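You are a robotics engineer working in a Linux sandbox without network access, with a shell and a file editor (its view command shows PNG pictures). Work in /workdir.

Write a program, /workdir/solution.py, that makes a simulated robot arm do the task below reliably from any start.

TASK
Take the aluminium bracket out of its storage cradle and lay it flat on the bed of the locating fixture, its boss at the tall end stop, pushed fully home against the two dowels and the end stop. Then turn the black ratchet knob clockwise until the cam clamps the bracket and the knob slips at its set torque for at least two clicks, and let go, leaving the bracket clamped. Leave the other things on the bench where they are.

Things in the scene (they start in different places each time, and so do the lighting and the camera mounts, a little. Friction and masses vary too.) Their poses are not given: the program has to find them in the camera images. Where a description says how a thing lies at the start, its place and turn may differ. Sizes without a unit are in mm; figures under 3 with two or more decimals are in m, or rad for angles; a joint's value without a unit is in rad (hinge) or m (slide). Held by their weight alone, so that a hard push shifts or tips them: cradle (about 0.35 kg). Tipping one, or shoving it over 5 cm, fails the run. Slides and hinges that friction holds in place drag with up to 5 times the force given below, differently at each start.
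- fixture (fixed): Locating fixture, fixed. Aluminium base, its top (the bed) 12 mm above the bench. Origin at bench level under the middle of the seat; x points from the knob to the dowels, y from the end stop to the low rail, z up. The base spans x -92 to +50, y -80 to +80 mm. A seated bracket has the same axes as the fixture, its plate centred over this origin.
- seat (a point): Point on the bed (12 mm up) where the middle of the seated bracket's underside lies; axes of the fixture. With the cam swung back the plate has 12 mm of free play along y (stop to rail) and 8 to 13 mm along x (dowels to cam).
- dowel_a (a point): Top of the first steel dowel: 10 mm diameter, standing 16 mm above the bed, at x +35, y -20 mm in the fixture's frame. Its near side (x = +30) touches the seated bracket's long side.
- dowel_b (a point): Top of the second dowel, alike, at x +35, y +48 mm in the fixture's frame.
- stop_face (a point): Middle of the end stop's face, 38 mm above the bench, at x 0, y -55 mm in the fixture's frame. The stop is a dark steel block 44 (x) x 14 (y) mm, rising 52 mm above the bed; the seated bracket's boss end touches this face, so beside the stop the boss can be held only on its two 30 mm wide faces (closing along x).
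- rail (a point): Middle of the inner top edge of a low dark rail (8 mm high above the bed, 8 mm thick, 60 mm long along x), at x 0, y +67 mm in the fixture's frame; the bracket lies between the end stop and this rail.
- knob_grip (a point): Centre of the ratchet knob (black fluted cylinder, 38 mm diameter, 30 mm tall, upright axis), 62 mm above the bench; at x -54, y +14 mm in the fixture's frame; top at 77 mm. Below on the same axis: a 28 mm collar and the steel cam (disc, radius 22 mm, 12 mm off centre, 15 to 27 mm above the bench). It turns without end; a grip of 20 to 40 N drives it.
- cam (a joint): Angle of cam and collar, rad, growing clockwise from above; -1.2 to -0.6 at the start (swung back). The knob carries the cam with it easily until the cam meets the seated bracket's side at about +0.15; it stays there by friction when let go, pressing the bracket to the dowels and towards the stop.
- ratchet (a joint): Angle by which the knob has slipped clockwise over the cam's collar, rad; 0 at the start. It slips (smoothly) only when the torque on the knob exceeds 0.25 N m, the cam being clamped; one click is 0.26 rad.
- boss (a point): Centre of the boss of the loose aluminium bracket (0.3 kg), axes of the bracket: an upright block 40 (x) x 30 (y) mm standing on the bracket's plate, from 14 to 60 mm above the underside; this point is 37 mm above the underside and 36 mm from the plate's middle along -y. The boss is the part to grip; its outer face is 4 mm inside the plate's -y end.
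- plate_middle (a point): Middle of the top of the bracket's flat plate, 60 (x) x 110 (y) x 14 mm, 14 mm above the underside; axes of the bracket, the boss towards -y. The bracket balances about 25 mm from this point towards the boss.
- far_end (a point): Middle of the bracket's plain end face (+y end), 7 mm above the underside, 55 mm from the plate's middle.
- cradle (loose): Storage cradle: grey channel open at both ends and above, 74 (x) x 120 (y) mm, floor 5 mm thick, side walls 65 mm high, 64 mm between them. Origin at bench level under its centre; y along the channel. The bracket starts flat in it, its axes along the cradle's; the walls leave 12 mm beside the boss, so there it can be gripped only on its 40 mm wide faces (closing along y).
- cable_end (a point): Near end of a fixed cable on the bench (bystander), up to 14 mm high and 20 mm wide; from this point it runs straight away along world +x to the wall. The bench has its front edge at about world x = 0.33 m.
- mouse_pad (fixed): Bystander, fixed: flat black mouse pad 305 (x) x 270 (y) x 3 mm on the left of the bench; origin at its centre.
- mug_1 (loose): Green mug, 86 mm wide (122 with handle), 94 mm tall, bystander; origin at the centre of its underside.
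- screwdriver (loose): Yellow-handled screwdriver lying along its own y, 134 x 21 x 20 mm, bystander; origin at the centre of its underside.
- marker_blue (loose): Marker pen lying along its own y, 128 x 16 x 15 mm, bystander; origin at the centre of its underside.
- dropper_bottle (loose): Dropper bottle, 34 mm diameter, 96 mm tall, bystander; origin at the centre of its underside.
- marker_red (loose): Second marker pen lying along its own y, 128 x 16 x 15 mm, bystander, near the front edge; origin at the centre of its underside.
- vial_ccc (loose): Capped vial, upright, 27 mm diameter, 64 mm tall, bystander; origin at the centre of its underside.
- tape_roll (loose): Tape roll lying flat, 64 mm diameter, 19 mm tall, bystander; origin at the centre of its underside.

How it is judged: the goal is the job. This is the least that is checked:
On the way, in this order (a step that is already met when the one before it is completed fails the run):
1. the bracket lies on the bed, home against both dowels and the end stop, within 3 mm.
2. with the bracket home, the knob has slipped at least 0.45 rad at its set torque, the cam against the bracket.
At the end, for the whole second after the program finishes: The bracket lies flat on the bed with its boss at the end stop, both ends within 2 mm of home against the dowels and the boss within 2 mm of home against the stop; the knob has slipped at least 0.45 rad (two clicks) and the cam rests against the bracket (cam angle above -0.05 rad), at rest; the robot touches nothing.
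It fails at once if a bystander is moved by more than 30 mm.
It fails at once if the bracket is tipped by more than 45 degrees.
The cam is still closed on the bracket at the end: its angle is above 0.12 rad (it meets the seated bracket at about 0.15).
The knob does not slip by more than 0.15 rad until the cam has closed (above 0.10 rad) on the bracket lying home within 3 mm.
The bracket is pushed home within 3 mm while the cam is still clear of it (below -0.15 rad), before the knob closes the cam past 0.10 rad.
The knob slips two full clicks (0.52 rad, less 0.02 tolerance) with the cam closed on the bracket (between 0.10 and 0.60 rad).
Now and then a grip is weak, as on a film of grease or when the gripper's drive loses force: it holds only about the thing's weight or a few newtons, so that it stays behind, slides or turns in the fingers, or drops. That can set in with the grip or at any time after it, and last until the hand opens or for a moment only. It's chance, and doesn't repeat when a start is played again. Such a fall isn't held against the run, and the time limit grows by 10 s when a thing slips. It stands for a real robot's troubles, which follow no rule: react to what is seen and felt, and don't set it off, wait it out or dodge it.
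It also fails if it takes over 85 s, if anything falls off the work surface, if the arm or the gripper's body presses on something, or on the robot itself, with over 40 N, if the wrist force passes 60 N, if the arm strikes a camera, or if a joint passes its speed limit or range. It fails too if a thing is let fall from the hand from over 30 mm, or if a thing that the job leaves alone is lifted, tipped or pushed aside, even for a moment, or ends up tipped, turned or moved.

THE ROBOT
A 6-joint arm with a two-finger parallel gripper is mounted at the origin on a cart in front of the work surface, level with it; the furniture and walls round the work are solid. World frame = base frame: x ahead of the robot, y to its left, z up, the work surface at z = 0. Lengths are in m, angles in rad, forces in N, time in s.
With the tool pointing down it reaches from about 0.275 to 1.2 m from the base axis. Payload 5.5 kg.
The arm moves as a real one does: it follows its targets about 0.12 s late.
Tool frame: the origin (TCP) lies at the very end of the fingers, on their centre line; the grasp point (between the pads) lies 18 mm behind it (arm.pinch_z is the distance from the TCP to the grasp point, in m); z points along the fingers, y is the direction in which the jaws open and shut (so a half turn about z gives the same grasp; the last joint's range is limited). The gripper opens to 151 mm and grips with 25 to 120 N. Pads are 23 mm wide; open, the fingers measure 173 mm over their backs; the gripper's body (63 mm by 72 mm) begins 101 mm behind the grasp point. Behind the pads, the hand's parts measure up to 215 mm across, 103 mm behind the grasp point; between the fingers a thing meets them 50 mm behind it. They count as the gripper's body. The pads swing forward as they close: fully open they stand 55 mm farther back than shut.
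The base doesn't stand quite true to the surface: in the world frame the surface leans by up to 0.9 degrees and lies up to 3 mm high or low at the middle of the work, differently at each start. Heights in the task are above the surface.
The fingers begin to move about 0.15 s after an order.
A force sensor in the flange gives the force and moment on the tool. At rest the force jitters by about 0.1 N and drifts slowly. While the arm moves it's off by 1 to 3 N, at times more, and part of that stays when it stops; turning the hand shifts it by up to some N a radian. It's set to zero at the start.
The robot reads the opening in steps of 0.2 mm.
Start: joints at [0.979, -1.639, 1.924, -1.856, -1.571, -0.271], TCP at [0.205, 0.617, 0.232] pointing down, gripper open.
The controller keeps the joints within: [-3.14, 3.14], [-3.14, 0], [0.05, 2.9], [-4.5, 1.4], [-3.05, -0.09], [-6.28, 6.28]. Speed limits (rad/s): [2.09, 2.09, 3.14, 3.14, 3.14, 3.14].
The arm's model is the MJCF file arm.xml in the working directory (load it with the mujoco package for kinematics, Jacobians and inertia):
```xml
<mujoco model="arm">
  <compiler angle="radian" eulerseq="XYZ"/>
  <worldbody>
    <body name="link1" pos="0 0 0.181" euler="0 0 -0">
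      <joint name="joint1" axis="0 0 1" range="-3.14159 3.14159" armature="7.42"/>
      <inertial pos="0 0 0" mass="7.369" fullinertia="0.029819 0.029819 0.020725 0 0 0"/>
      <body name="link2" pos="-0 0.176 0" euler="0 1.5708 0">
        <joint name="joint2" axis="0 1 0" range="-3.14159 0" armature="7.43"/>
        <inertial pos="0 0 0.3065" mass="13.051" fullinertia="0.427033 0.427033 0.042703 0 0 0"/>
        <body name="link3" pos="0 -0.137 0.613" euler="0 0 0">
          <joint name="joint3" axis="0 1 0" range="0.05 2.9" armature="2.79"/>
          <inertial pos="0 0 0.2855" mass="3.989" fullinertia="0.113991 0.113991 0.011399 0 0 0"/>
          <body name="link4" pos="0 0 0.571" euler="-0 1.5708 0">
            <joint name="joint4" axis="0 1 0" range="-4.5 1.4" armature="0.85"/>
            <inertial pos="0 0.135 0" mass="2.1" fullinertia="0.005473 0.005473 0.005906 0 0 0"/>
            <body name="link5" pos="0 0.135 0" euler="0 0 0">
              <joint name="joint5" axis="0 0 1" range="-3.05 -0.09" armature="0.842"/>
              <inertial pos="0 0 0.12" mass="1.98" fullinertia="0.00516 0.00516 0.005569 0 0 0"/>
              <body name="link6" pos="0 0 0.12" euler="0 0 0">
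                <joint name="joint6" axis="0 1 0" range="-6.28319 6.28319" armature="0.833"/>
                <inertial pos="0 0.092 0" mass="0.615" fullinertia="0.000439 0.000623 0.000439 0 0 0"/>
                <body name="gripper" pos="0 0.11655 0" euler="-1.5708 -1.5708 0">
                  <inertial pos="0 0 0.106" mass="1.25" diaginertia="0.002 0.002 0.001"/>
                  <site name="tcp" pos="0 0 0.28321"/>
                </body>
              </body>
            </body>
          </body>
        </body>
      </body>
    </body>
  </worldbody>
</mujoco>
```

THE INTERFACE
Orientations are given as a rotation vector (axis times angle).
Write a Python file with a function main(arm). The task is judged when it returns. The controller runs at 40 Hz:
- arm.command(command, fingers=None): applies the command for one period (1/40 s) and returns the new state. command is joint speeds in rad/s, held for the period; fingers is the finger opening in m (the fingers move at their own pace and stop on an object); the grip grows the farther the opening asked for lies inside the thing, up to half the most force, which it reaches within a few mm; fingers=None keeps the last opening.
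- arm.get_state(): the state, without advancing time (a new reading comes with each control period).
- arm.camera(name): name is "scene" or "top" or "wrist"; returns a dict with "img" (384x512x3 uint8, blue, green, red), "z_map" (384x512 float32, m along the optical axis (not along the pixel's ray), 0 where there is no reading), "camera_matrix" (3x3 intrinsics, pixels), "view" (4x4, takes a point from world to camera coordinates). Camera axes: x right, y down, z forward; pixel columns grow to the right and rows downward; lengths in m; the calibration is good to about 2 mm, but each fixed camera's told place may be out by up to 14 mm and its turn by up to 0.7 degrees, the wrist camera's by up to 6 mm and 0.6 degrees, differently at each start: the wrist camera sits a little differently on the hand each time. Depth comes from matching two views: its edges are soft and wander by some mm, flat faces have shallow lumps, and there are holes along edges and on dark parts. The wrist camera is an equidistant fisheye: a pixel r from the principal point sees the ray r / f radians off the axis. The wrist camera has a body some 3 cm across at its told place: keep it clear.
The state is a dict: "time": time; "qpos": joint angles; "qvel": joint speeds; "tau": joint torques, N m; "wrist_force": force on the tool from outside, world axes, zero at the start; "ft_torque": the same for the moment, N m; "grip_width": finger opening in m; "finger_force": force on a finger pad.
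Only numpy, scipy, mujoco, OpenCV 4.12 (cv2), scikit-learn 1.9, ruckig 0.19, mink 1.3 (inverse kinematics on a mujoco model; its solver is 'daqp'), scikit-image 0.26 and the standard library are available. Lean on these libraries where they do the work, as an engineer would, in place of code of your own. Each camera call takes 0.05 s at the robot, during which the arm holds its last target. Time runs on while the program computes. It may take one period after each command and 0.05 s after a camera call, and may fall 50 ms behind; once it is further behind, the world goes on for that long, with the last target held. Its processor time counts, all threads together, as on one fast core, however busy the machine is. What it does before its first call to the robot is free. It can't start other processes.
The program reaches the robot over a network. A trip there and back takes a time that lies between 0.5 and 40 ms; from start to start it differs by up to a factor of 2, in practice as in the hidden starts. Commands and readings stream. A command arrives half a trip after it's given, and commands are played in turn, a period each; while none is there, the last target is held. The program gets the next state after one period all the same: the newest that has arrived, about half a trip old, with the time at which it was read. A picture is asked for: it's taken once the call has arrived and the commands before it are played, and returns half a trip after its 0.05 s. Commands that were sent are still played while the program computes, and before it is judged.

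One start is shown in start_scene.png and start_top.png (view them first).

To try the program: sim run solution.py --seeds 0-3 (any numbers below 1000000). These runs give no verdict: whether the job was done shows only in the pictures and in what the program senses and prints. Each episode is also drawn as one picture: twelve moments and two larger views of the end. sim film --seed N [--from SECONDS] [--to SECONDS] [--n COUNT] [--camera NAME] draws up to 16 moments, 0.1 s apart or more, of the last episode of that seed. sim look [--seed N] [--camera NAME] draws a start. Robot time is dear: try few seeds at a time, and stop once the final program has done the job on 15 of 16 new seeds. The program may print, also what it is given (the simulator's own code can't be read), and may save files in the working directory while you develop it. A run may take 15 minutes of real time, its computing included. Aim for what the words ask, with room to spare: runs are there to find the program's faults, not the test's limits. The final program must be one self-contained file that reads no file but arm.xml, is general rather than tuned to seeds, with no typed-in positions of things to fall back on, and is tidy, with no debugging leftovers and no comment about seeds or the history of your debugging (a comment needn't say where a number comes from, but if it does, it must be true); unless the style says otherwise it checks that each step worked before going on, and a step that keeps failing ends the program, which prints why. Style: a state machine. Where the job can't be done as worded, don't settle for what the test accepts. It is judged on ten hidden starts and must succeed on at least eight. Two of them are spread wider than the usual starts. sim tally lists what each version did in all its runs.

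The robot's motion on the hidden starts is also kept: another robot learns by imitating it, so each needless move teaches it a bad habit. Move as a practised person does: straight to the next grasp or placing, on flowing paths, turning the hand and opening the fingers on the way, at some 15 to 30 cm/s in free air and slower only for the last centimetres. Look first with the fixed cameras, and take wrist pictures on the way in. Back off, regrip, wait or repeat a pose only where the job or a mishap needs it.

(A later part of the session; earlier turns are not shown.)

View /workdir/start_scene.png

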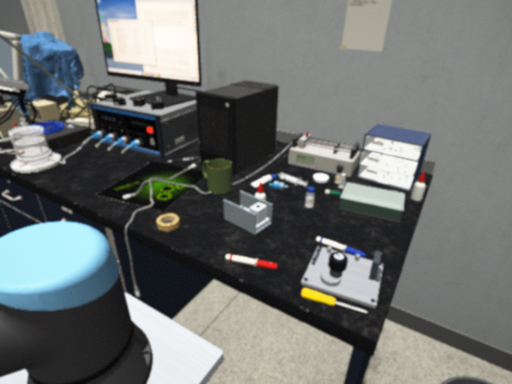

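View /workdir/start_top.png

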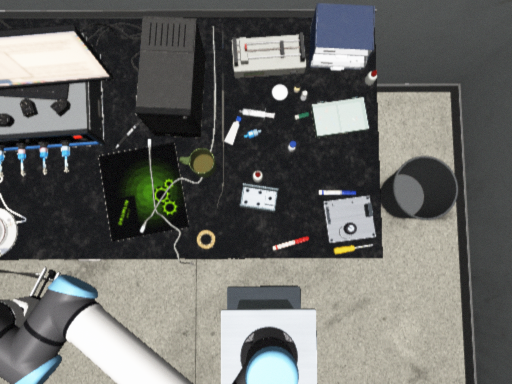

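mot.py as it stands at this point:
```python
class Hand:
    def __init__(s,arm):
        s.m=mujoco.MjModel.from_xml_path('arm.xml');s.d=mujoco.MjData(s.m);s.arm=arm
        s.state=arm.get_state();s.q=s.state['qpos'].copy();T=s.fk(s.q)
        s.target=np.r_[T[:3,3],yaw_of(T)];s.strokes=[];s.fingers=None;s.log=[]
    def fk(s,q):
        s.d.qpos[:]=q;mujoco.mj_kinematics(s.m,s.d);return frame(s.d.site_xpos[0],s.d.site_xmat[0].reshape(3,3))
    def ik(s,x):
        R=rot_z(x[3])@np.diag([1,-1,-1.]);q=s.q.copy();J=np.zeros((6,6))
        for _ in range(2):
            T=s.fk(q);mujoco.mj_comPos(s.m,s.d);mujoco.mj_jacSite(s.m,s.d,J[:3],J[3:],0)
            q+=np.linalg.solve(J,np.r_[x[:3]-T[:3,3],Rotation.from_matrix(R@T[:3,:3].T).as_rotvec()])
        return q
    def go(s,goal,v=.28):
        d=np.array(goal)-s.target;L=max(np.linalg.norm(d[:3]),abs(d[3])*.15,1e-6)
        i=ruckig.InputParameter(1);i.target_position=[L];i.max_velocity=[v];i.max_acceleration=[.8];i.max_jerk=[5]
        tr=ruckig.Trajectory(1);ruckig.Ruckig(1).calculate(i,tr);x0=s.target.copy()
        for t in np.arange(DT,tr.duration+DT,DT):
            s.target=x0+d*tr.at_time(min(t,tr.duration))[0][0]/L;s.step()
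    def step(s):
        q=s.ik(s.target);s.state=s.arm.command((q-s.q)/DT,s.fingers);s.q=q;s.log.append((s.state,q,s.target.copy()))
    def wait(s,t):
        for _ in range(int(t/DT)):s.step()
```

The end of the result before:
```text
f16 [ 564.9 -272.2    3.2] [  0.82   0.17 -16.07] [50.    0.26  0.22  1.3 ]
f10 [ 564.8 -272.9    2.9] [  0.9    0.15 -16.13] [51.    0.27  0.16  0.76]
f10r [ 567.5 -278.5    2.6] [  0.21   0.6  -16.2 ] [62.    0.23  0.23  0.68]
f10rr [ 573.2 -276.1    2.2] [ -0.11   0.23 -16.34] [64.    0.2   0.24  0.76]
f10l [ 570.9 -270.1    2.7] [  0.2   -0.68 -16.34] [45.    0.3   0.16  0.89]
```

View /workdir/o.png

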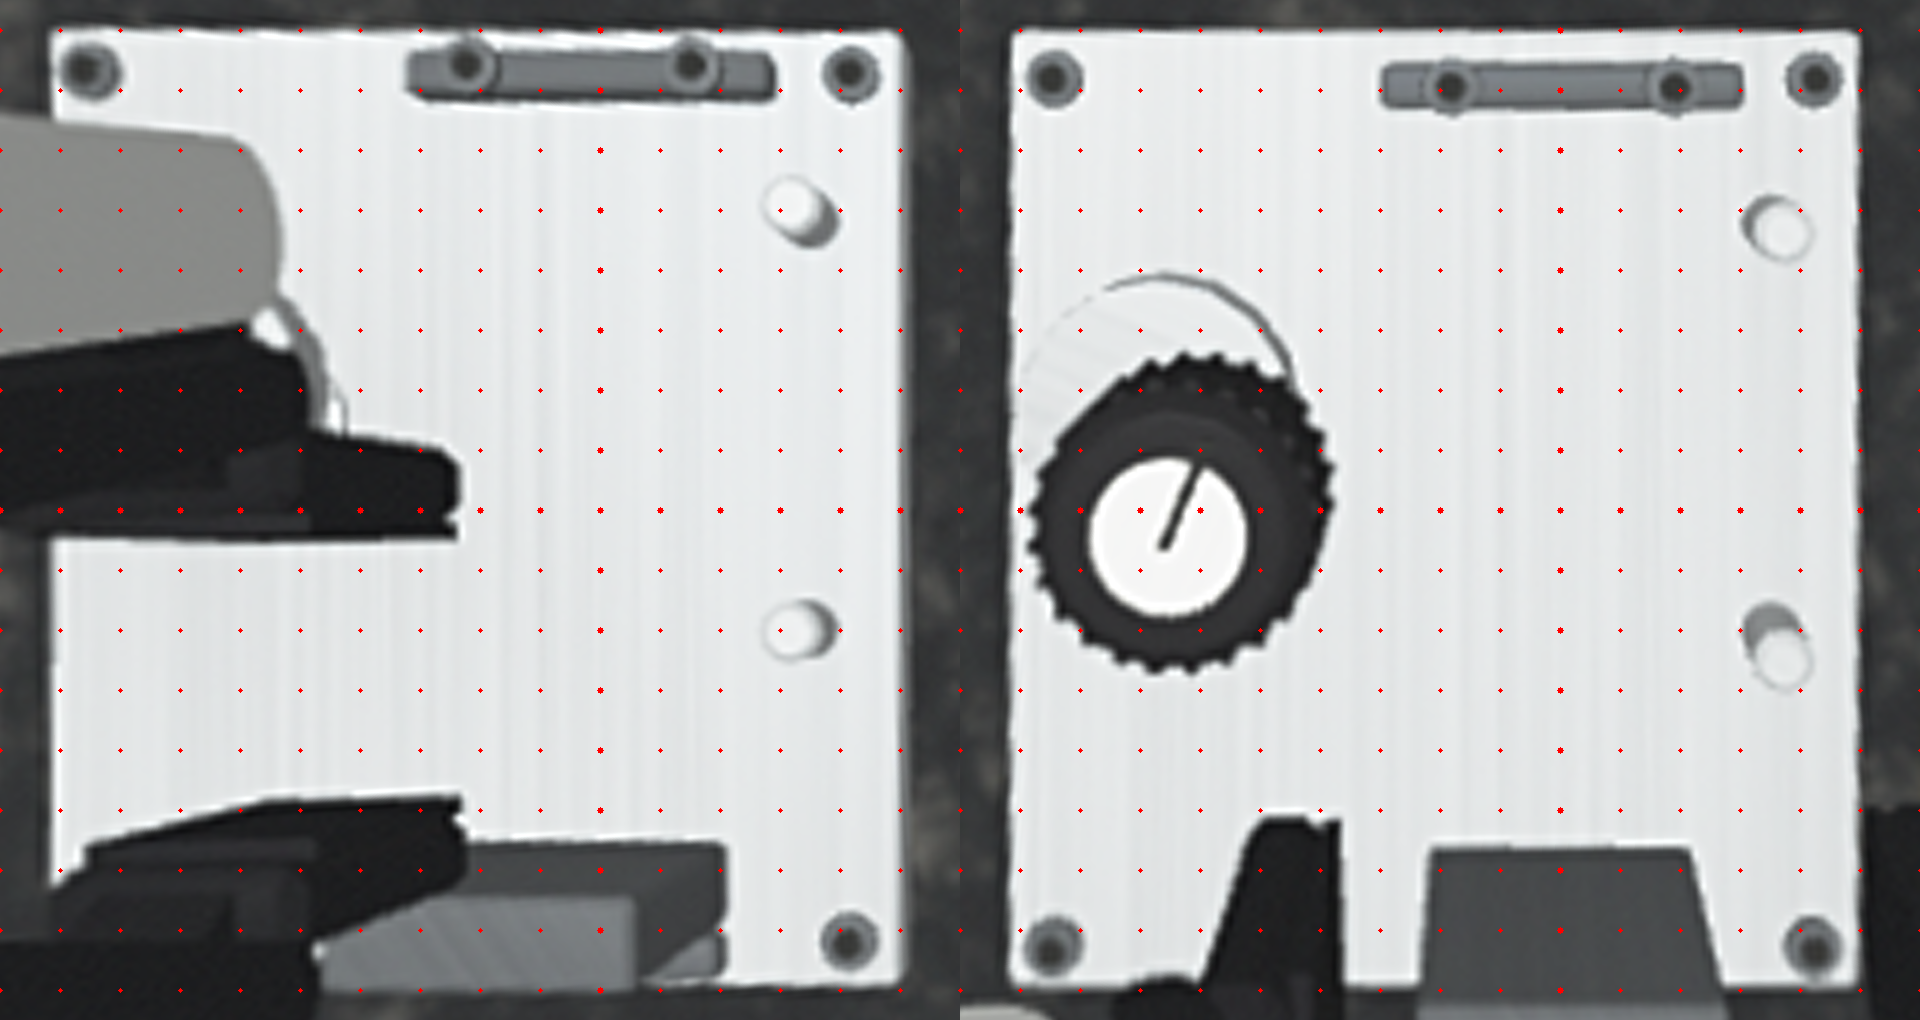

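```bash
cd /workdir; cat base.py mot.py | sed 's/R=rot_z(x\[3\])@np.diag/R=Rotation.from_rotvec([x[4],x[5],0]).as_matrix()@rot_z(x[3])@np.diag/; s/np.r_\[T\[:3,3\],yaw_of(T)\]/np.r_[T[:3,3],yaw_of(T),0,0]/; s/abs(d\[3\])\*.15/abs(d[3:]).max()*.2/' > ex2.py; cat >> ex2.py <<'E'
import pickle
def main(arm):
    h=Hand(arm);shots=[]
    def snap(tag,cam='wrist'): shots.append((tag,arm.camera(cam),h.state))
    snap('start');snap('start2');top=arm.camera('top')
    p=Picture(top,False);P,g=p.cloud();pl=bench_plane(P);lo=(.28,-.55);M=plan_view(P,g,pl,lo,(.98,.45))
    f=search(M,lo,FIX)[0];c=search(M,lo,CRA)[0]
    b=f[2]+rot_z(f[1])[:2,:2]@[-.02,0];h.fingers=.07
    for i,(a,rx,ry,z) in enumerate([(0,0,0,.22),(0,.35,0,.14),(0,-.35,0,.14),(0,0,-.35,.14),(1.57,0,0,.12),(1.57,.3,0,.14),(3.14,0,0,.12),(-1.57,0,0,.12),(0,0,0,.12)]):
        o=-.04*np.array([np.cos(f[1]+a),np.sin(f[1]+a)])
        h.go([*(b+o),z,f[1]+a,rx,ry]);h.wait(.4);snap(f'c{i}')
    for i in range(40):
        h.target[1]+=.25*DT*np.sin(i/40*np.pi)*.6;h.step()
        if i in(12,20,28):snap(f'm{i}')
    h.wait(.3)
    pickle.dump(dict(shots=shots,top=top,f=f,c=c,log=h.log),open(f'ex2_{int(f[2][0]*1000)}.pkl','wb'))
E
sim run ex2.py --seeds 1,3; ls ex2*
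```

```text
seed 1: ran (22.99 s, 0.79 s of it while the program computed)
  peaks (forces smoothed over 0.04 s; joint_speed as a share of its limit): {'wrist_N': 2.0, 'joint_speed': 0.63}
seed 3: ran (23.12 s, 0.62 s of it while the program computed)
  peaks (forces smoothed over 0.04 s; joint_speed as a share of its limit): {'wrist_N': 2.0, 'joint_speed': 0.52}
seed 1 drawn, picture: /workdir/pics/film_16_1.png
seed 3 drawn, picture: /workdir/pics/film_16_3.png
2 run
ex2.py
ex2_500.pkl
ex2_572.pkl
```

```bash
cd /workdir; cat > t3.py <<'E'
exec(open('fit.py').read())
E0=np.vstack([line((50,-75,12),(50,75,12),(1,0,0),20),line((-92,-75,12),(-92,75,12),(-1,0,0),20),line((-87,80,12),(45,80,12),(0,1,0),20),line((-87,-80,12),(-30,-80,12),(0,-1,0),10),line((30,-80,12),(45,-80,12),(0,-1,0),4)])
def model(rs=4.5,zs=13,rk=11,zk=77.5): return np.vstack([E0]+[circle((x,y,zs),rs) for x in(42,-84) for y in(72,-72)]+[circle((-54,14,zk),rk,24,-1)])
F=np.vstack([face(-20,22,-45,60,12,8),face(-85,-30,-70,-30,12)])
out={}
for fn in ('ex2_500.pkl','ex2_572.pkl'):
    d=pickle.load(open(fn,'rb'));S={t:(c,s) for t,c,s in d['shots']};M0=inv(fk(S['start'][1]['qpos']))@inv(S['start'][0]['view'])
    obs=[];E=model()
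    for t in S:
        if t[0] not in 'cm':continue
        pic=Picture(S[t][0],True);O=frame([*d['f'][2],0],rot_z(d['f'][1]))
        T,*r=fit(pic,inv(pic.pose)@O,E0,F,(25,15,8,4));T,*r=fit(pic,T,E,F,(3,2));O=pic.pose@T
        ok,uv,n=edges(pic,T,E,2)
        if ok[:len(E0)].sum()>0:
            cam=inv(T)[:3,3];vis=((cam-E[:,:3])*E[:,3:]).sum(1)>0;vis[len(E0):]=False;ok&=~vis
        obs.append((t,pic,pic.pose@inv(M0),ok,uv,n,*plane_pts(pic,T,F),T));print(t,(O[:3,3]*1000).round(1),np.round(r,2))
    cs=[o for o in obs if o[0][0]=='c']
    def res(x):
        M=M0@twist(x[:6]);W=O@twist(x[6:12]);E=model(*x[12:16]);r=[]
        for t,pic,tool,ok,uv,n,k,Q,_ in cs:
            U=inv(tool@M)@W;px=(pic.pixels(apply(U,E[ok,:3]))-pic.K[:2,2])*(1+x[16])+pic.K[:2,2]
            r+=[((px-uv[ok])*n[ok]).sum(1)-x[18]*(np.arange(len(E))[ok]<len(E0)),(apply(inv(U),Q[k]*(1+x[17]))[:,2]-F[k,2])/.003]
        return np.concatenate(r)
    o=least_squares(res,np.r_[np.zeros(12),4.5,13,11,77.5,0,0,0],loss='soft_l1',f_scale=.3,x_scale='jac');x=o.x
    print('mount',(x[:3]*1000).round(2),np.degrees(x[3:6]).round(2),x[12:].round(4),np.std(o.fun))
    M=M0@twist(x[:6]);W=O@twist(x[6:12]);out[fn]=M;print(W[:3,3],W[:3,2])
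    for t,pic,tool,*_,T in obs:
        e=inv(W)@tool@M@T;print(t,(e[:3,3]*1000).round(2),np.degrees(Rotation.from_matrix(e[:3,:3]).as_rotvec()).round(2), ((tool[:3,3]-fk(S[t][1]['qpos'])[:3,3])*1000).round(1))
out['M0']=M0
pickle.dump(out,open('mounts.pkl','wb'))
E
python t3.py
```

```text
c0 [502.8   3.1   2. ] [142.     0.3    0.38   1.39]
c1 [503.7   2.2   3.2] [136.     0.36   0.26   0.9 ]
c2 [5.029e+02 3.000e+00 1.000e-01] [138.     0.31   0.34   0.88]
c3 [ 5.028e+02  2.600e+00 -3.000e-01] [108.     0.31   0.34   1.15]
c4 [504.3  -7.    2. ] [108.     0.34   0.34   0.99]
c5 [504.6  -7.4   0.7] [107.     0.31   0.25   0.81]
c6 [ 5.239e+02 -3.990e+01 -3.000e-01] [36.    0.59  1.03  3.77]
c7 [513.    3.7   1.6] [143.     0.34   0.38   0.79]
c8 [503.3   2.7   1.5] [140.     0.36   0.39   0.89]
m12 [503.4   2.8   1.6] [139.     0.33   0.35   0.75]
m20 [503.6   2.8   1.5] [136.     0.31   0.38   1.27]
m28 [503.7   2.9   1.5] [132.     0.27   0.28   0.83]
mount [ 4.99 -2.66  0.8 ] [0.25 0.01 0.49] [ 4.83670e+00  1.44828e+01  1.01829e+01  7.90101e+01 -3.70000e-03
  2.90000e-03  6.93000e-02] 0.8455537857506371
[ 0.50853982 -0.0017861  -0.00092803] [1.46557940e-02 8.79842549e-04 9.99892211e-01]
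c0 [-0.35  0.11  1.14] [-0.05 -0.33  0.01] [-0.  0. -0.]
c1 [-0.23  0.22  0.95] [-0.38 -0.41 -0.  ] [ 0. -0.  0.]
c2 [-0.43 -0.17  0.88] [ 0.08 -0.21  0.01] [-0. -0. -0.]
c3 [-0.26  0.11  0.46] [ 0.11  0.17 -0.16] [ 0. -0.  0.]
c4 [-0.03 -0.45  0.96] [ 0.06 -0.17 -0.05] [-0.  0. -0.]
c5 [ 0.05 -0.34  0.97] [-0.03 -0.01 -0.06] [ 0. -0. -0.]
c6 [  0.69 -35.32  -1.46] [ 4.01 -2.68  0.91] [-0. -0. -0.]
c7 [-0.03  0.27  0.6 ] [-0.49 -0.28 -0.02] [-0.  0. -0.]
c8 [-0.38 -0.11  0.58] [-0.07 -0.52  0.01] [0. 0. 0.]
m12 [-0.39 -0.02  0.7 ] [-0.06 -0.41  0.02] [ 0.   0.7 -0. ]
m20 [-0.4  -0.    0.68] [ 0.05 -0.42 -0.02] [ 0.   1.1 -0. ]
m28 [-0.45  0.14  0.77] [ 0.07 -0.6   0.01] [ 0.   1.1 -0. ]
c0 [571.1 -30.    1.4] [142.     0.26   0.3    0.96]
c1 [571.9 -31.4   1.6] [137.     0.33   0.33   0.83]
c2 [ 5.714e+02 -2.960e+01  5.000e-01] [138.     0.34   0.37   0.87]
c3 [ 5.703e+02 -3.060e+01  4.000e-01] [108.     0.32   0.27   0.84]
c4 [571.  -33.5   0.9] [145.     0.29   0.51   0.94]
c5 [571.2 -34.6   1. ] [109.     0.34   0.23   0.77]
c6 [574.  -34.1   1.1] [135.     0.31   0.37   0.75]
c7 [574.6 -31.1   1.4] [106.     0.36   0.37   0.8 ]
c8 [571.6 -30.6   1. ] [137.     0.34   0.48   1.31]
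m12 [571.6 -30.5   1. ] [135.     0.36   0.43   1.1 ]
m20 [571.8 -30.5   0.9] [139.     0.34   0.42   0.83]
m28 [571.9 -30.5   0.7] [138.     0.34   0.41   0.88]
mount [ 0.3  -0.57  3.01] [0.25 0.17 0.38] [ 4.81930e+00  1.42670e+01  1.02611e+01  7.86683e+01 -3.20000e-03
  3.50000e-03  1.76900e-01] 0.2375639560465612
[ 0.57287328 -0.03223469 -0.00300302] [-0.01156488 -0.00556238  0.99991765]
c0 [-0.35 -0.07  1.2 ] [-0.07 -0.17  0.02] [ 0.  0. -0.]
c1 [-0.15  0.04  1.19] [-0.46 -0.41  0.02] [ 0.  0. -0.]
c2 [-0.25 -0.31  0.92] [-0.02 -0.45 -0.  ] [ 0.  0. -0.]
c3 [-0.29 -0.11  0.6 ] [-0.15  0.07  0.09] [ 0.  0. -0.]
c4 [-0.03 -0.42  0.82] [-0.06 -0.13 -0.02] [-0. -0.  0.]
c5 [ 0.   -0.51  1.17] [-0.33 -0.23 -0.06] [-0. -0.  0.]
c6 [ 0.3  -0.28  0.85] [-0.25  0.04 -0.02] [ 0. -0.  0.]
c7 [0.05 0.14 0.96] [-0.41 -0.54 -0.02] [ 0. -0. -0.]
c8 [-0.29 -0.18  0.78] [-0.39 -0.36  0.03] [-0.  0. -0.]
m12 [-0.33 -0.07  0.88] [-0.35 -0.31 -0.01] [0.  1.4 0. ]
m20 [-0.3 -0.1  0.9] [-0.12 -0.42 -0.  ] [0.  2.2 0. ]
m28 [-0.34 -0.05  0.84] [ 0.   -0.43 -0.02] [-0.   2.1  0. ]
```

```bash
cd /workdir; cat > t4.py <<'E'
exec(open('fit.py').read())
Ms=pickle.load(open('mounts.pkl','rb'));print(Ms['M0'])
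ims=[]
for fn in ('ex2_500.pkl','ex2_572.pkl'):
    d=pickle.load(open(fn,'rb'));pic=Picture(d['shots'][0][1],True);pic.pose=Ms[fn];P,g=pic.cloud();P*=1000
    near=(P[:,2]<-40)&(P[:,2]>-200)
    for nm,k in(('grey',near&(g>90)&(g<190)&(P[:,0]>5)),('dark',near&(g<50))):
        h,e=np.histogram(P[k,0],np.arange(-40,50,1));print(nm,[(int(a),int(b)) for a,b in zip(e,h) if b>150])
    k=near&(g>90)&(g<190)&(P[:,0]>15);x0=np.median(P[k,0]);k&=abs(P[:,0]-x0)<2;print(np.linalg.lstsq(np.c_[P[k,1],P[k,2]+140,np.ones(k.sum())],P[k,0])[0])
    kk=8;y,z=np.meshgrid(np.arange(-120,120,1/kk),np.arange(-45,-170,-1/kk))
    for X in ([x0] if fn=='ex2_500.pkl' else [11.5]):
        uv=pic.pixels(apply(inv(pic.pose),np.stack([y*0+X,y,z],-1)*MM)).astype('f4');im=cv2.remap((255*(pic.img/255)**.6).astype('u1'),uv[...,0],uv[...,1],cv2.INTER_CUBIC)
        for Y in range(-120,120,10):
            for Z in range(-170,-40,10): cv2.circle(im,((Y+120)*kk,(-45-Z)*kk),3 if Y%50 or Z%50 else 6,(0,0,255),-1)
        ims.append(im)
cv2.imwrite('o.png',np.vstack(ims))
E
python t4.py
```

View /workdir/o.png

```text
[[-3.13202372e-05 -9.31905651e-01 -3.62700780e-01  9.82346340e-02]
 [ 9.99999991e-01  1.67933641e-05 -1.29500874e-04 -7.42479949e-03]
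 [ 1.26773562e-04 -3.62700781e-01  9.31905643e-01 -2.23238684e-01]
 [ 0.00000000e+00  0.00000000e+00  0.00000000e+00  1.00000000e+00]]
grey [(18, 165), (19, 1560), (20, 7114), (21, 3581)]
dark [(5, 165), (6, 220), (7, 192), (8, 217), (9, 238), (10, 503), (11, 855), (12, 1590), (13, 1892), (14, 323), (15, 806), (16, 4415), (17, 2136)]
[-4.81648392e-03 -8.84896108e-03  2.06872998e+01]
grey [(19, 798), (20, 6231), (21, 5405), (22, 348)]
dark [(4, 155), (5, 187), (6, 246), (7, 214), (8, 181), (9, 200), (10, 329), (11, 549), (12, 1442), (13, 2683), (14, 725), (15, 546), (16, 4244), (17, 3146), (18, 209)]
[-4.88195035e-03 -5.88122395e-03  2.09029352e+01]
```

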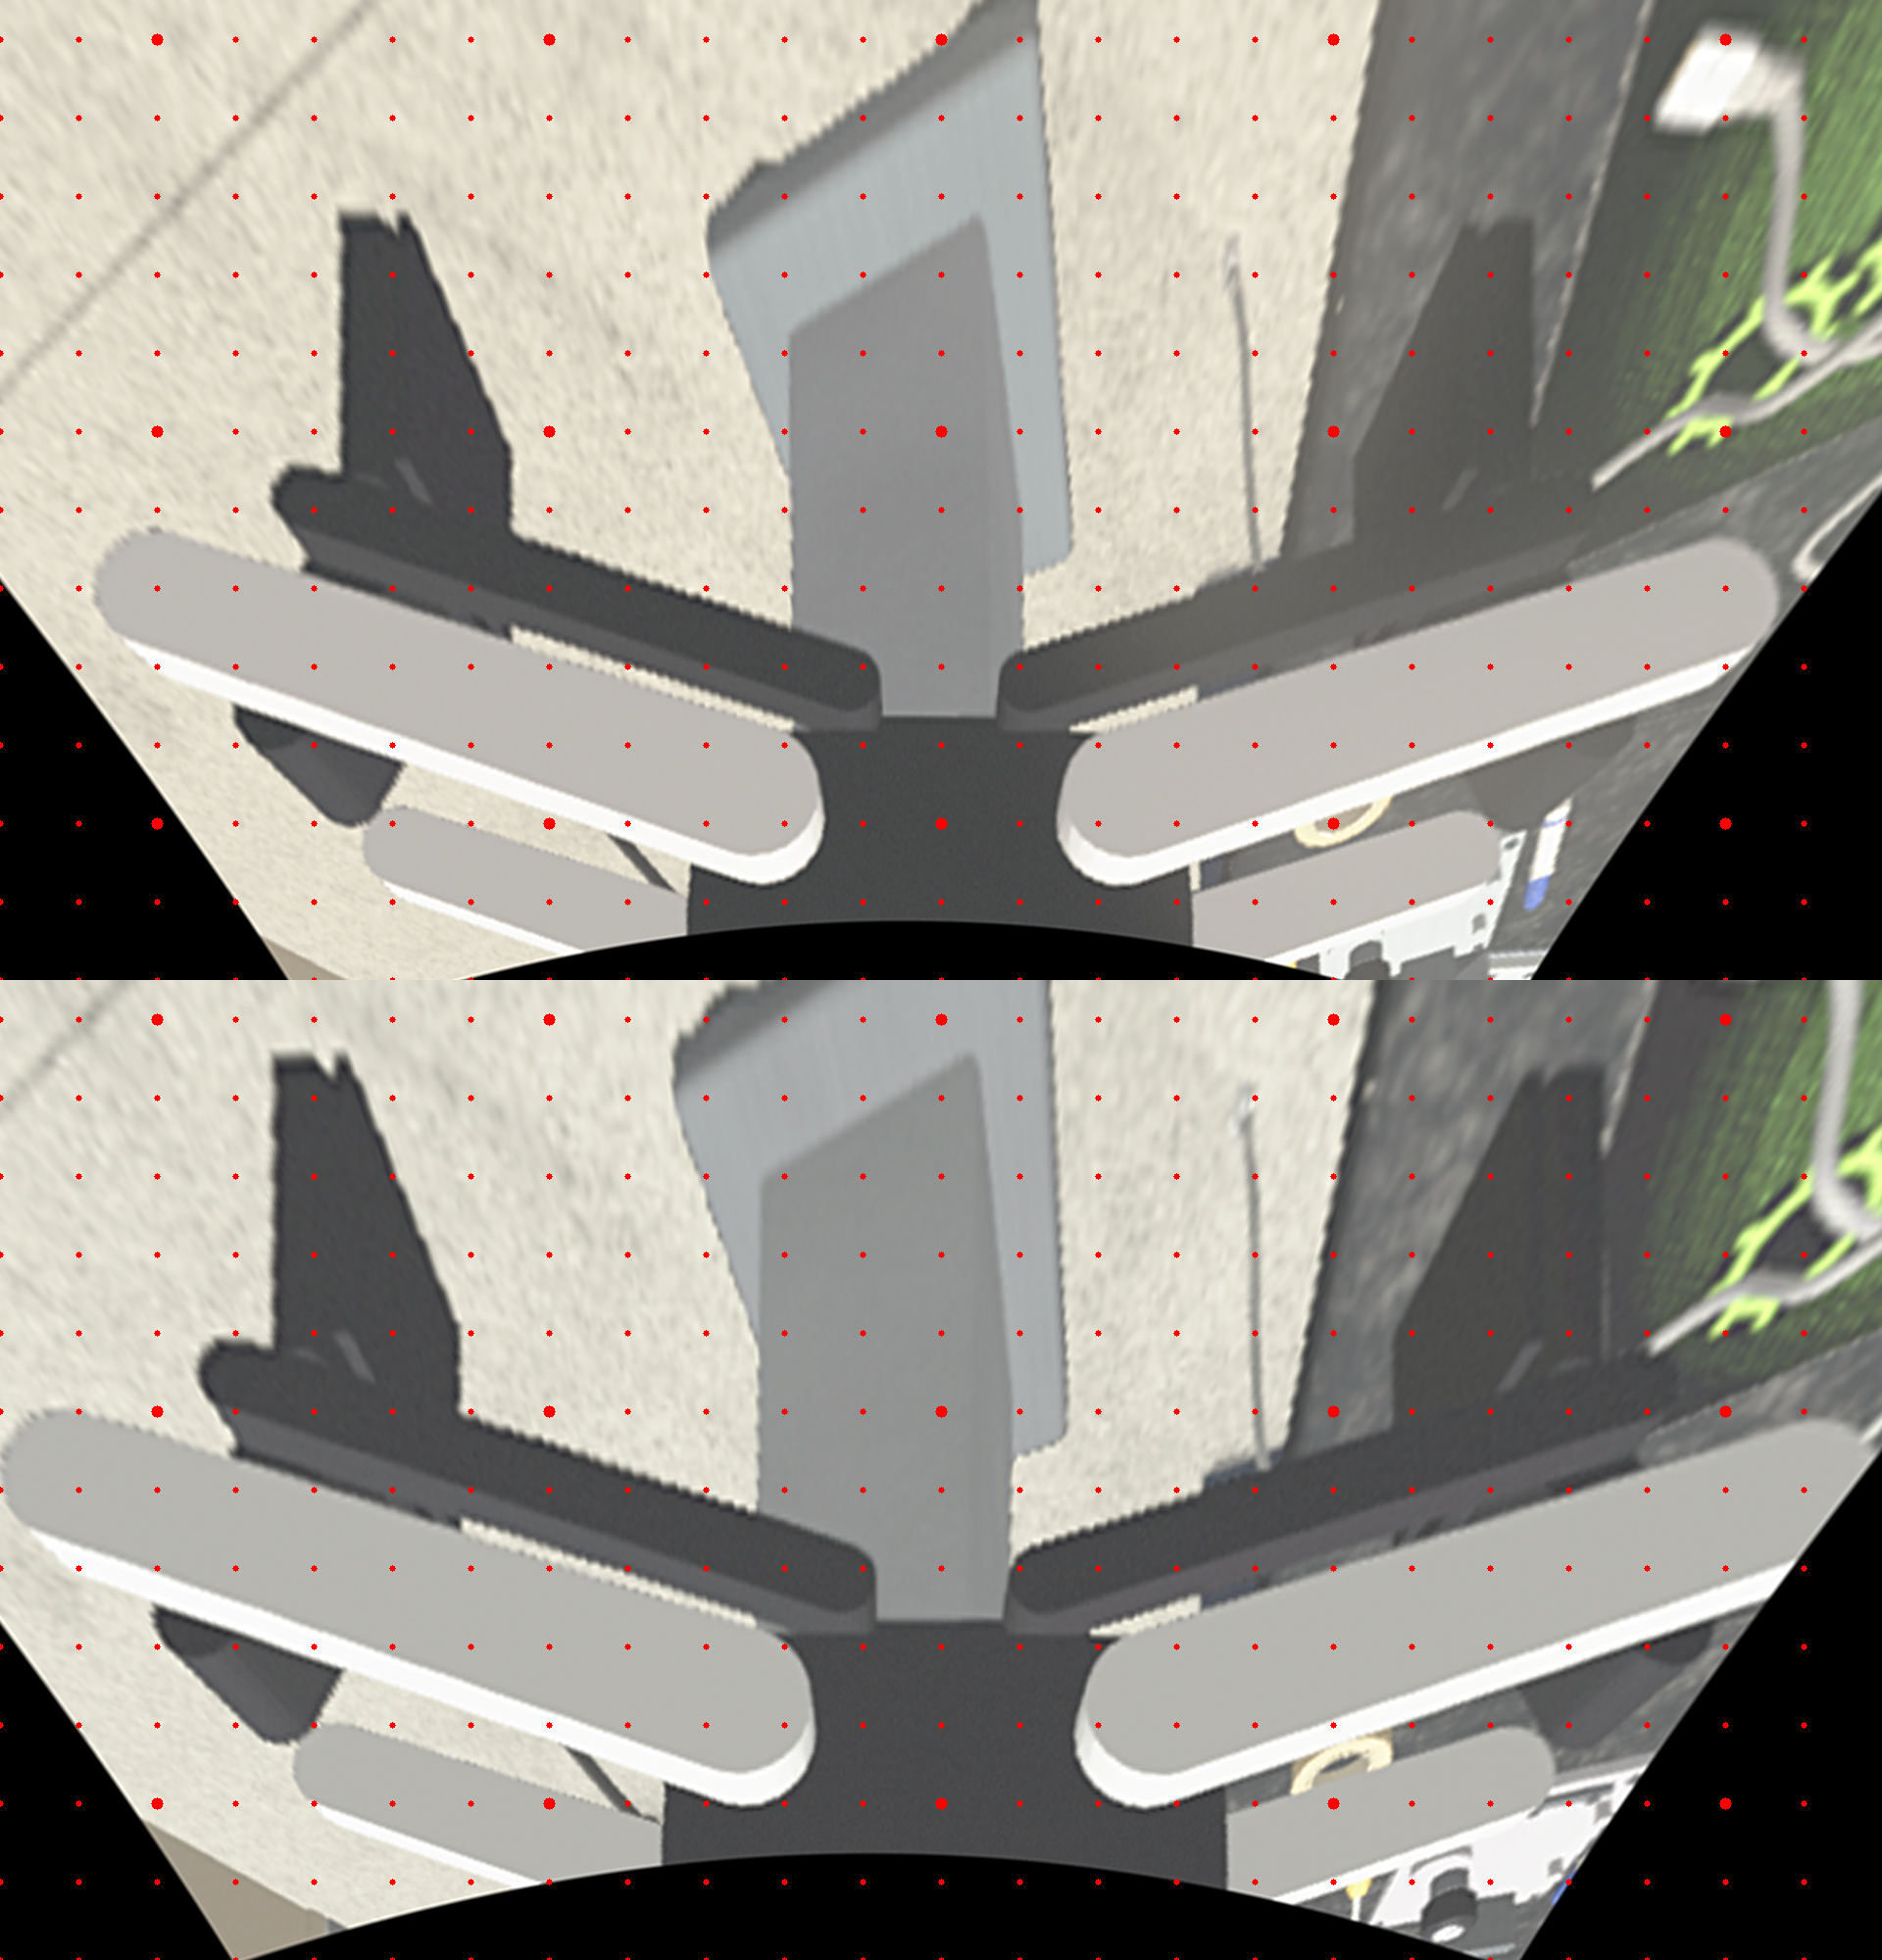

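```bash
cd /workdir; cat > vis.py <<'E'
import numpy as np, cv2
from scipy import ndimage
from scipy.spatial.transform import Rotation
from numpy.linalg import inv, norm
def twist(d): return frame(d[:3],Rotation.from_rotvec(d[3:]).as_matrix())
def sample(im,uv):
    uv=uv.astype(np.float32);flat=uv.reshape(len(uv),-1,2)
    return cv2.remap(im,flat,None,cv2.INTER_LINEAR).reshape(uv.shape[:-1])
def segment(a,b,dark,n):
    a,b=np.array(a,float),np.array(b,float);t=(b-a)/norm(b-a)
    return np.c_[np.linspace(a,b,n)*MM,np.tile(np.r_[t,dark],(n,1))]
def ring(c,r,n,dark_inside=True):
    a=np.arange(n)*2*np.pi/n;d=np.c_[np.cos(a),np.sin(a),0*a]
    return np.c_[(c+r*d)*MM,np.cross(d,[0,0,1]),-d if dark_inside else d]
def patch(a,b,n):
    ax=[np.linspace(p,q,n if p!=q else 1) for p,q in zip(a,b)];P=np.stack(np.meshgrid(*ax),-1).reshape(-1,3)*MM
    return np.c_[P,np.tile(np.equal(a,b),(len(P),1))]
def project_edges(pic,T,E):
    p=apply(T,E[:,:3]);uv=pic.pixels(p)
    t,d=(pic.pixels(p+1e-4*E[:,k:k+3]@T[:3,:3].T)-uv for k in (3,6))
    n=np.c_[-t[:,1],t[:,0]];n*=(np.sign((n*d).sum(1))/norm(n,axis=1))[:,None]
    return p,uv,n
def find_edges(pic,T,E,reach):
    p,uv,n=project_edges(pic,T,E);s=np.arange(-reach,reach+.01,.5);pts=uv[:,None]+s[:,None]*n[:,None]
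    g=sample(pic.grey,pts-.7*n[:,None])-sample(pic.grey,pts+.7*n[:,None])
    k=np.clip(g.argmax(1),1,len(s)-2);i=np.arange(len(k));a,b,c=g[i,k-1],g[i,k],g[i,k+1]
    off=s[k]+.25*(a-c)/np.minimum(a-2*b+c,-1e-6)
    ok=(b>12)&(b>=a)&(b>=c)&(uv>4).all(1)&(uv<[508,380]).all(1)
    return ok,uv+off[:,None]*n,n
E
cat > t5.py <<'E'
exec(open('fit.py').read());exec(open('vis.py').read())
import glob
Ms=pickle.load(open('mounts.pkl','rb'));M0=Ms['M0']
def conv(u,v,X,top):  # picture coordinates -> tool point on the plane the picture was drawn at
    return np.array([X,(u-941)/7.84,-50-(v-(39 if top else 1019))/7.84])
def toplane(p,X,M): c=M[:3,3]*1000;return c+(p-c)*(X-c[0])/(p[0]-c[0])
A,B=Ms['ex2_500.pkl'],Ms['ex2_572.pkl']
raw=[((200,674,690,840),1,20.8,(0,0,1),1),((330,580,490,633),1,20.8,(0,0,1),1),((808,748,818,780),1,20.8,(0,1,0),1),((700,866,738,880),1,16,(0,0,-1),1),((800,870,820,840),1,16,(0,1,0),1),
 ((275,1080,275,1330),0,10,(0,1,0),0),((284,1056,312,1056),0,10,(0,0,-1),0),((358,1085,450,1300),0,-10,(0,-1,0),0),((480,1420,740,1505),0,-13,(0,0,-1),0),((890,1620,990,1620),0,-16,(0,0,-1),0)]
segs=[]
for (u0,v0,u1,v1),top,X,dark,mir in raw:
    a,b=(toplane(conv(u,v,20.7 if top else 11.5,top),X,A if top else B) for u,v in((u0,v0),(u1,v1)))
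    segs.append([a,b,np.array(dark,float)])
    if mir: segs.append([a*[1,-1,1],b*[1,-1,1],np.array(dark,float)*[1,-1,1]])
pics=[(Picture(pickle.load(open(fn,'rb'))['shots'][k][1],True),Ms[fn]) for fn in('ex2_500.pkl','ex2_572.pkl') for k in(0,1)]
for s in segs:
    a,b,dk=s;E=segment(a,b,dk,12);nr=np.cross(E[0,3:6],[1,0,0]);o=[]
    for pic,M in pics:
        ok,uv,n=find_edges(pic,inv(M),E,5);r=pic.rays(uv[ok])@M[:3,:3].T;Q=M[:3,3]+r*((a[0]*MM-M[0,3])/r[:,:1])
        o.append(np.polyfit(np.linspace(0,1,12)[ok],((Q-E[ok,:3])@nr)*1000,1))
    o=np.array(o);k,c=o.mean(0);s[0]=a+c*nr;s[1]=b+(c+k)*nr
    print(tuple(s[0].round(1).tolist()),tuple(s[1].round(1).tolist()),dk,(o[:,1]+o[:,0]/2).round(2))
pickle.dump(segs,open('segs.pkl','wb'))
E
python t5.py
cat > t6.py <<'E'
exec(open('fit.py').read())
Ms=pickle.load(open('mounts.pkl','rb'))
d=pickle.load(open('ex1_500.pkl','rb'));S={t:(c,s) for t,c,s in d['shots']};ims=[]
for t in('b20','b14'):
    pic=Picture(S[t][0],True);pic.pose=pic.pose@inv(Ms['M0'])@Ms['ex2_500.pkl'];P,g=pic.cloud()
    O=frame([*d['c'][2],0],rot_z(d['c'][1]));Q=apply(inv(O),P);k=(abs(Q[:,0])<40)&(abs(Q[:,1])<70)&(g>170)
    h,e=np.histogram(Q[k,2]*1000,np.arange(0,80));print([(int(a),int(b)) for a,b in zip(e,h) if b>60])
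    z=np.median(Q[k&(Q[:,2]<.03),2]);O[2,3]=z-.014
    ims.append(np.hstack([rectify(pic,inv(pic.pose)@O,zz,(-50,-85),(50,65),7) for zz in(14,60)]))
cv2.imwrite('o.png',ims[1])
E
python t6.py
```

View /workdir/o.png

```text
(20.8, -94.0, -130.0) (20.8, -31.9, -151.9) [0. 0. 1.] [-0.72 -0.72 -0.82 -0.82]
(20.8, 94.3, -130.7) (20.8, 31.9, -152.1) [ 0. -0.  1.] [0.26 0.26 0.28 0.28]
(20.8, -77.9, -119.3) (20.8, -57.5, -126.0) [0. 0. 1.] [0.19 0.18 0.14 0.14]
(20.8, 78.1, -120.1) (20.8, 57.7, -126.5) [ 0. -0.  1.] [-0.87 -0.87 -0.79 -0.78]
(20.8, -17.2, -140.6) (20.8, -15.5, -144.6) [0. 1. 0.] [0.07 0.07 0.02 0.03]
(20.8, 17.3, -140.6) (20.8, 15.5, -144.5) [ 0. -1.  0.] [-0.08 -0.07 -0.07 -0.07]
(16.0, -32.4, -151.5) (16.0, -27.2, -153.3) [ 0.  0. -1.] [-0.11 -0.11 -0.18 -0.18]
(16.0, 32.5, -151.7) (16.0, 27.3, -153.5) [ 0. -0. -1.] [-0.13 -0.13 -0.08 -0.08]
(16.0, -18.9, -152.2) (16.0, -16.0, -148.2) [0. 1. 0.] [0.11 0.11 0.14 0.14]
(16.0, 18.8, -152.2) (16.0, 16.0, -148.2) [ 0. -1.  0.] [-0.23 -0.23 -0.17 -0.17]
(10.0, -86.7, -55.0) (10.0, -86.7, -87.4) [0. 1. 0.] [0.43 0.43 0.4  0.4 ]
(10.0, -85.1, -51.8) (10.0, -81.5, -51.8) [ 0.  0. -1.] [ 0.28  0.29 -0.34 -0.34]
(-10.0, -91.1, -18.0) (-10.0, -76.8, -52.4) [ 0. -1.  0.] [ 0.34  0.34 -0.1  -0.1 ]
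(-13.0, -73.6, -67.5) (-13.0, -31.1, -81.9) [ 0.  0. -1.] [ 1.01  1.   -0.03 -0.04]
(-16.0, -6.3, -96.9) (-16.0, 10.5, -96.9) [ 0.  0. -1.] [ 0.37  0.37 -0.15 -0.15]
[(0, 122), (1, 144), (2, 184), (3, 204), (4, 172), (5, 148), (6, 145), (7, 182), (8, 204), (9, 285), (10, 641), (11, 1639), (12, 2514), (13, 1991), (14, 820), (15, 379), (16, 625), (17, 1262), (18, 1340), (19, 698), (20, 393), (21, 212), (22, 101), (52, 71), (53, 73), (54, 74), (60, 65), (61, 117), (62, 228), (63, 459), (64, 355), (65, 98)]
[(3, 76), (4, 77), (5, 74), (6, 107), (7, 118), (8, 134), (9, 165), (10, 446), (11, 1105), (12, 1730), (13, 1187), (14, 468), (15, 269), (16, 492), (17, 1461), (18, 1575), (19, 634), (20, 284), (21, 123), (22, 63), (39, 103), (40, 209), (41, 180), (42, 64), (50, 86), (51, 90), (52, 101), (53, 96), (54, 71), (58, 64), (61, 120), (62, 337), (63, 706), (64, 674), (65, 196), (78, 88)]
```

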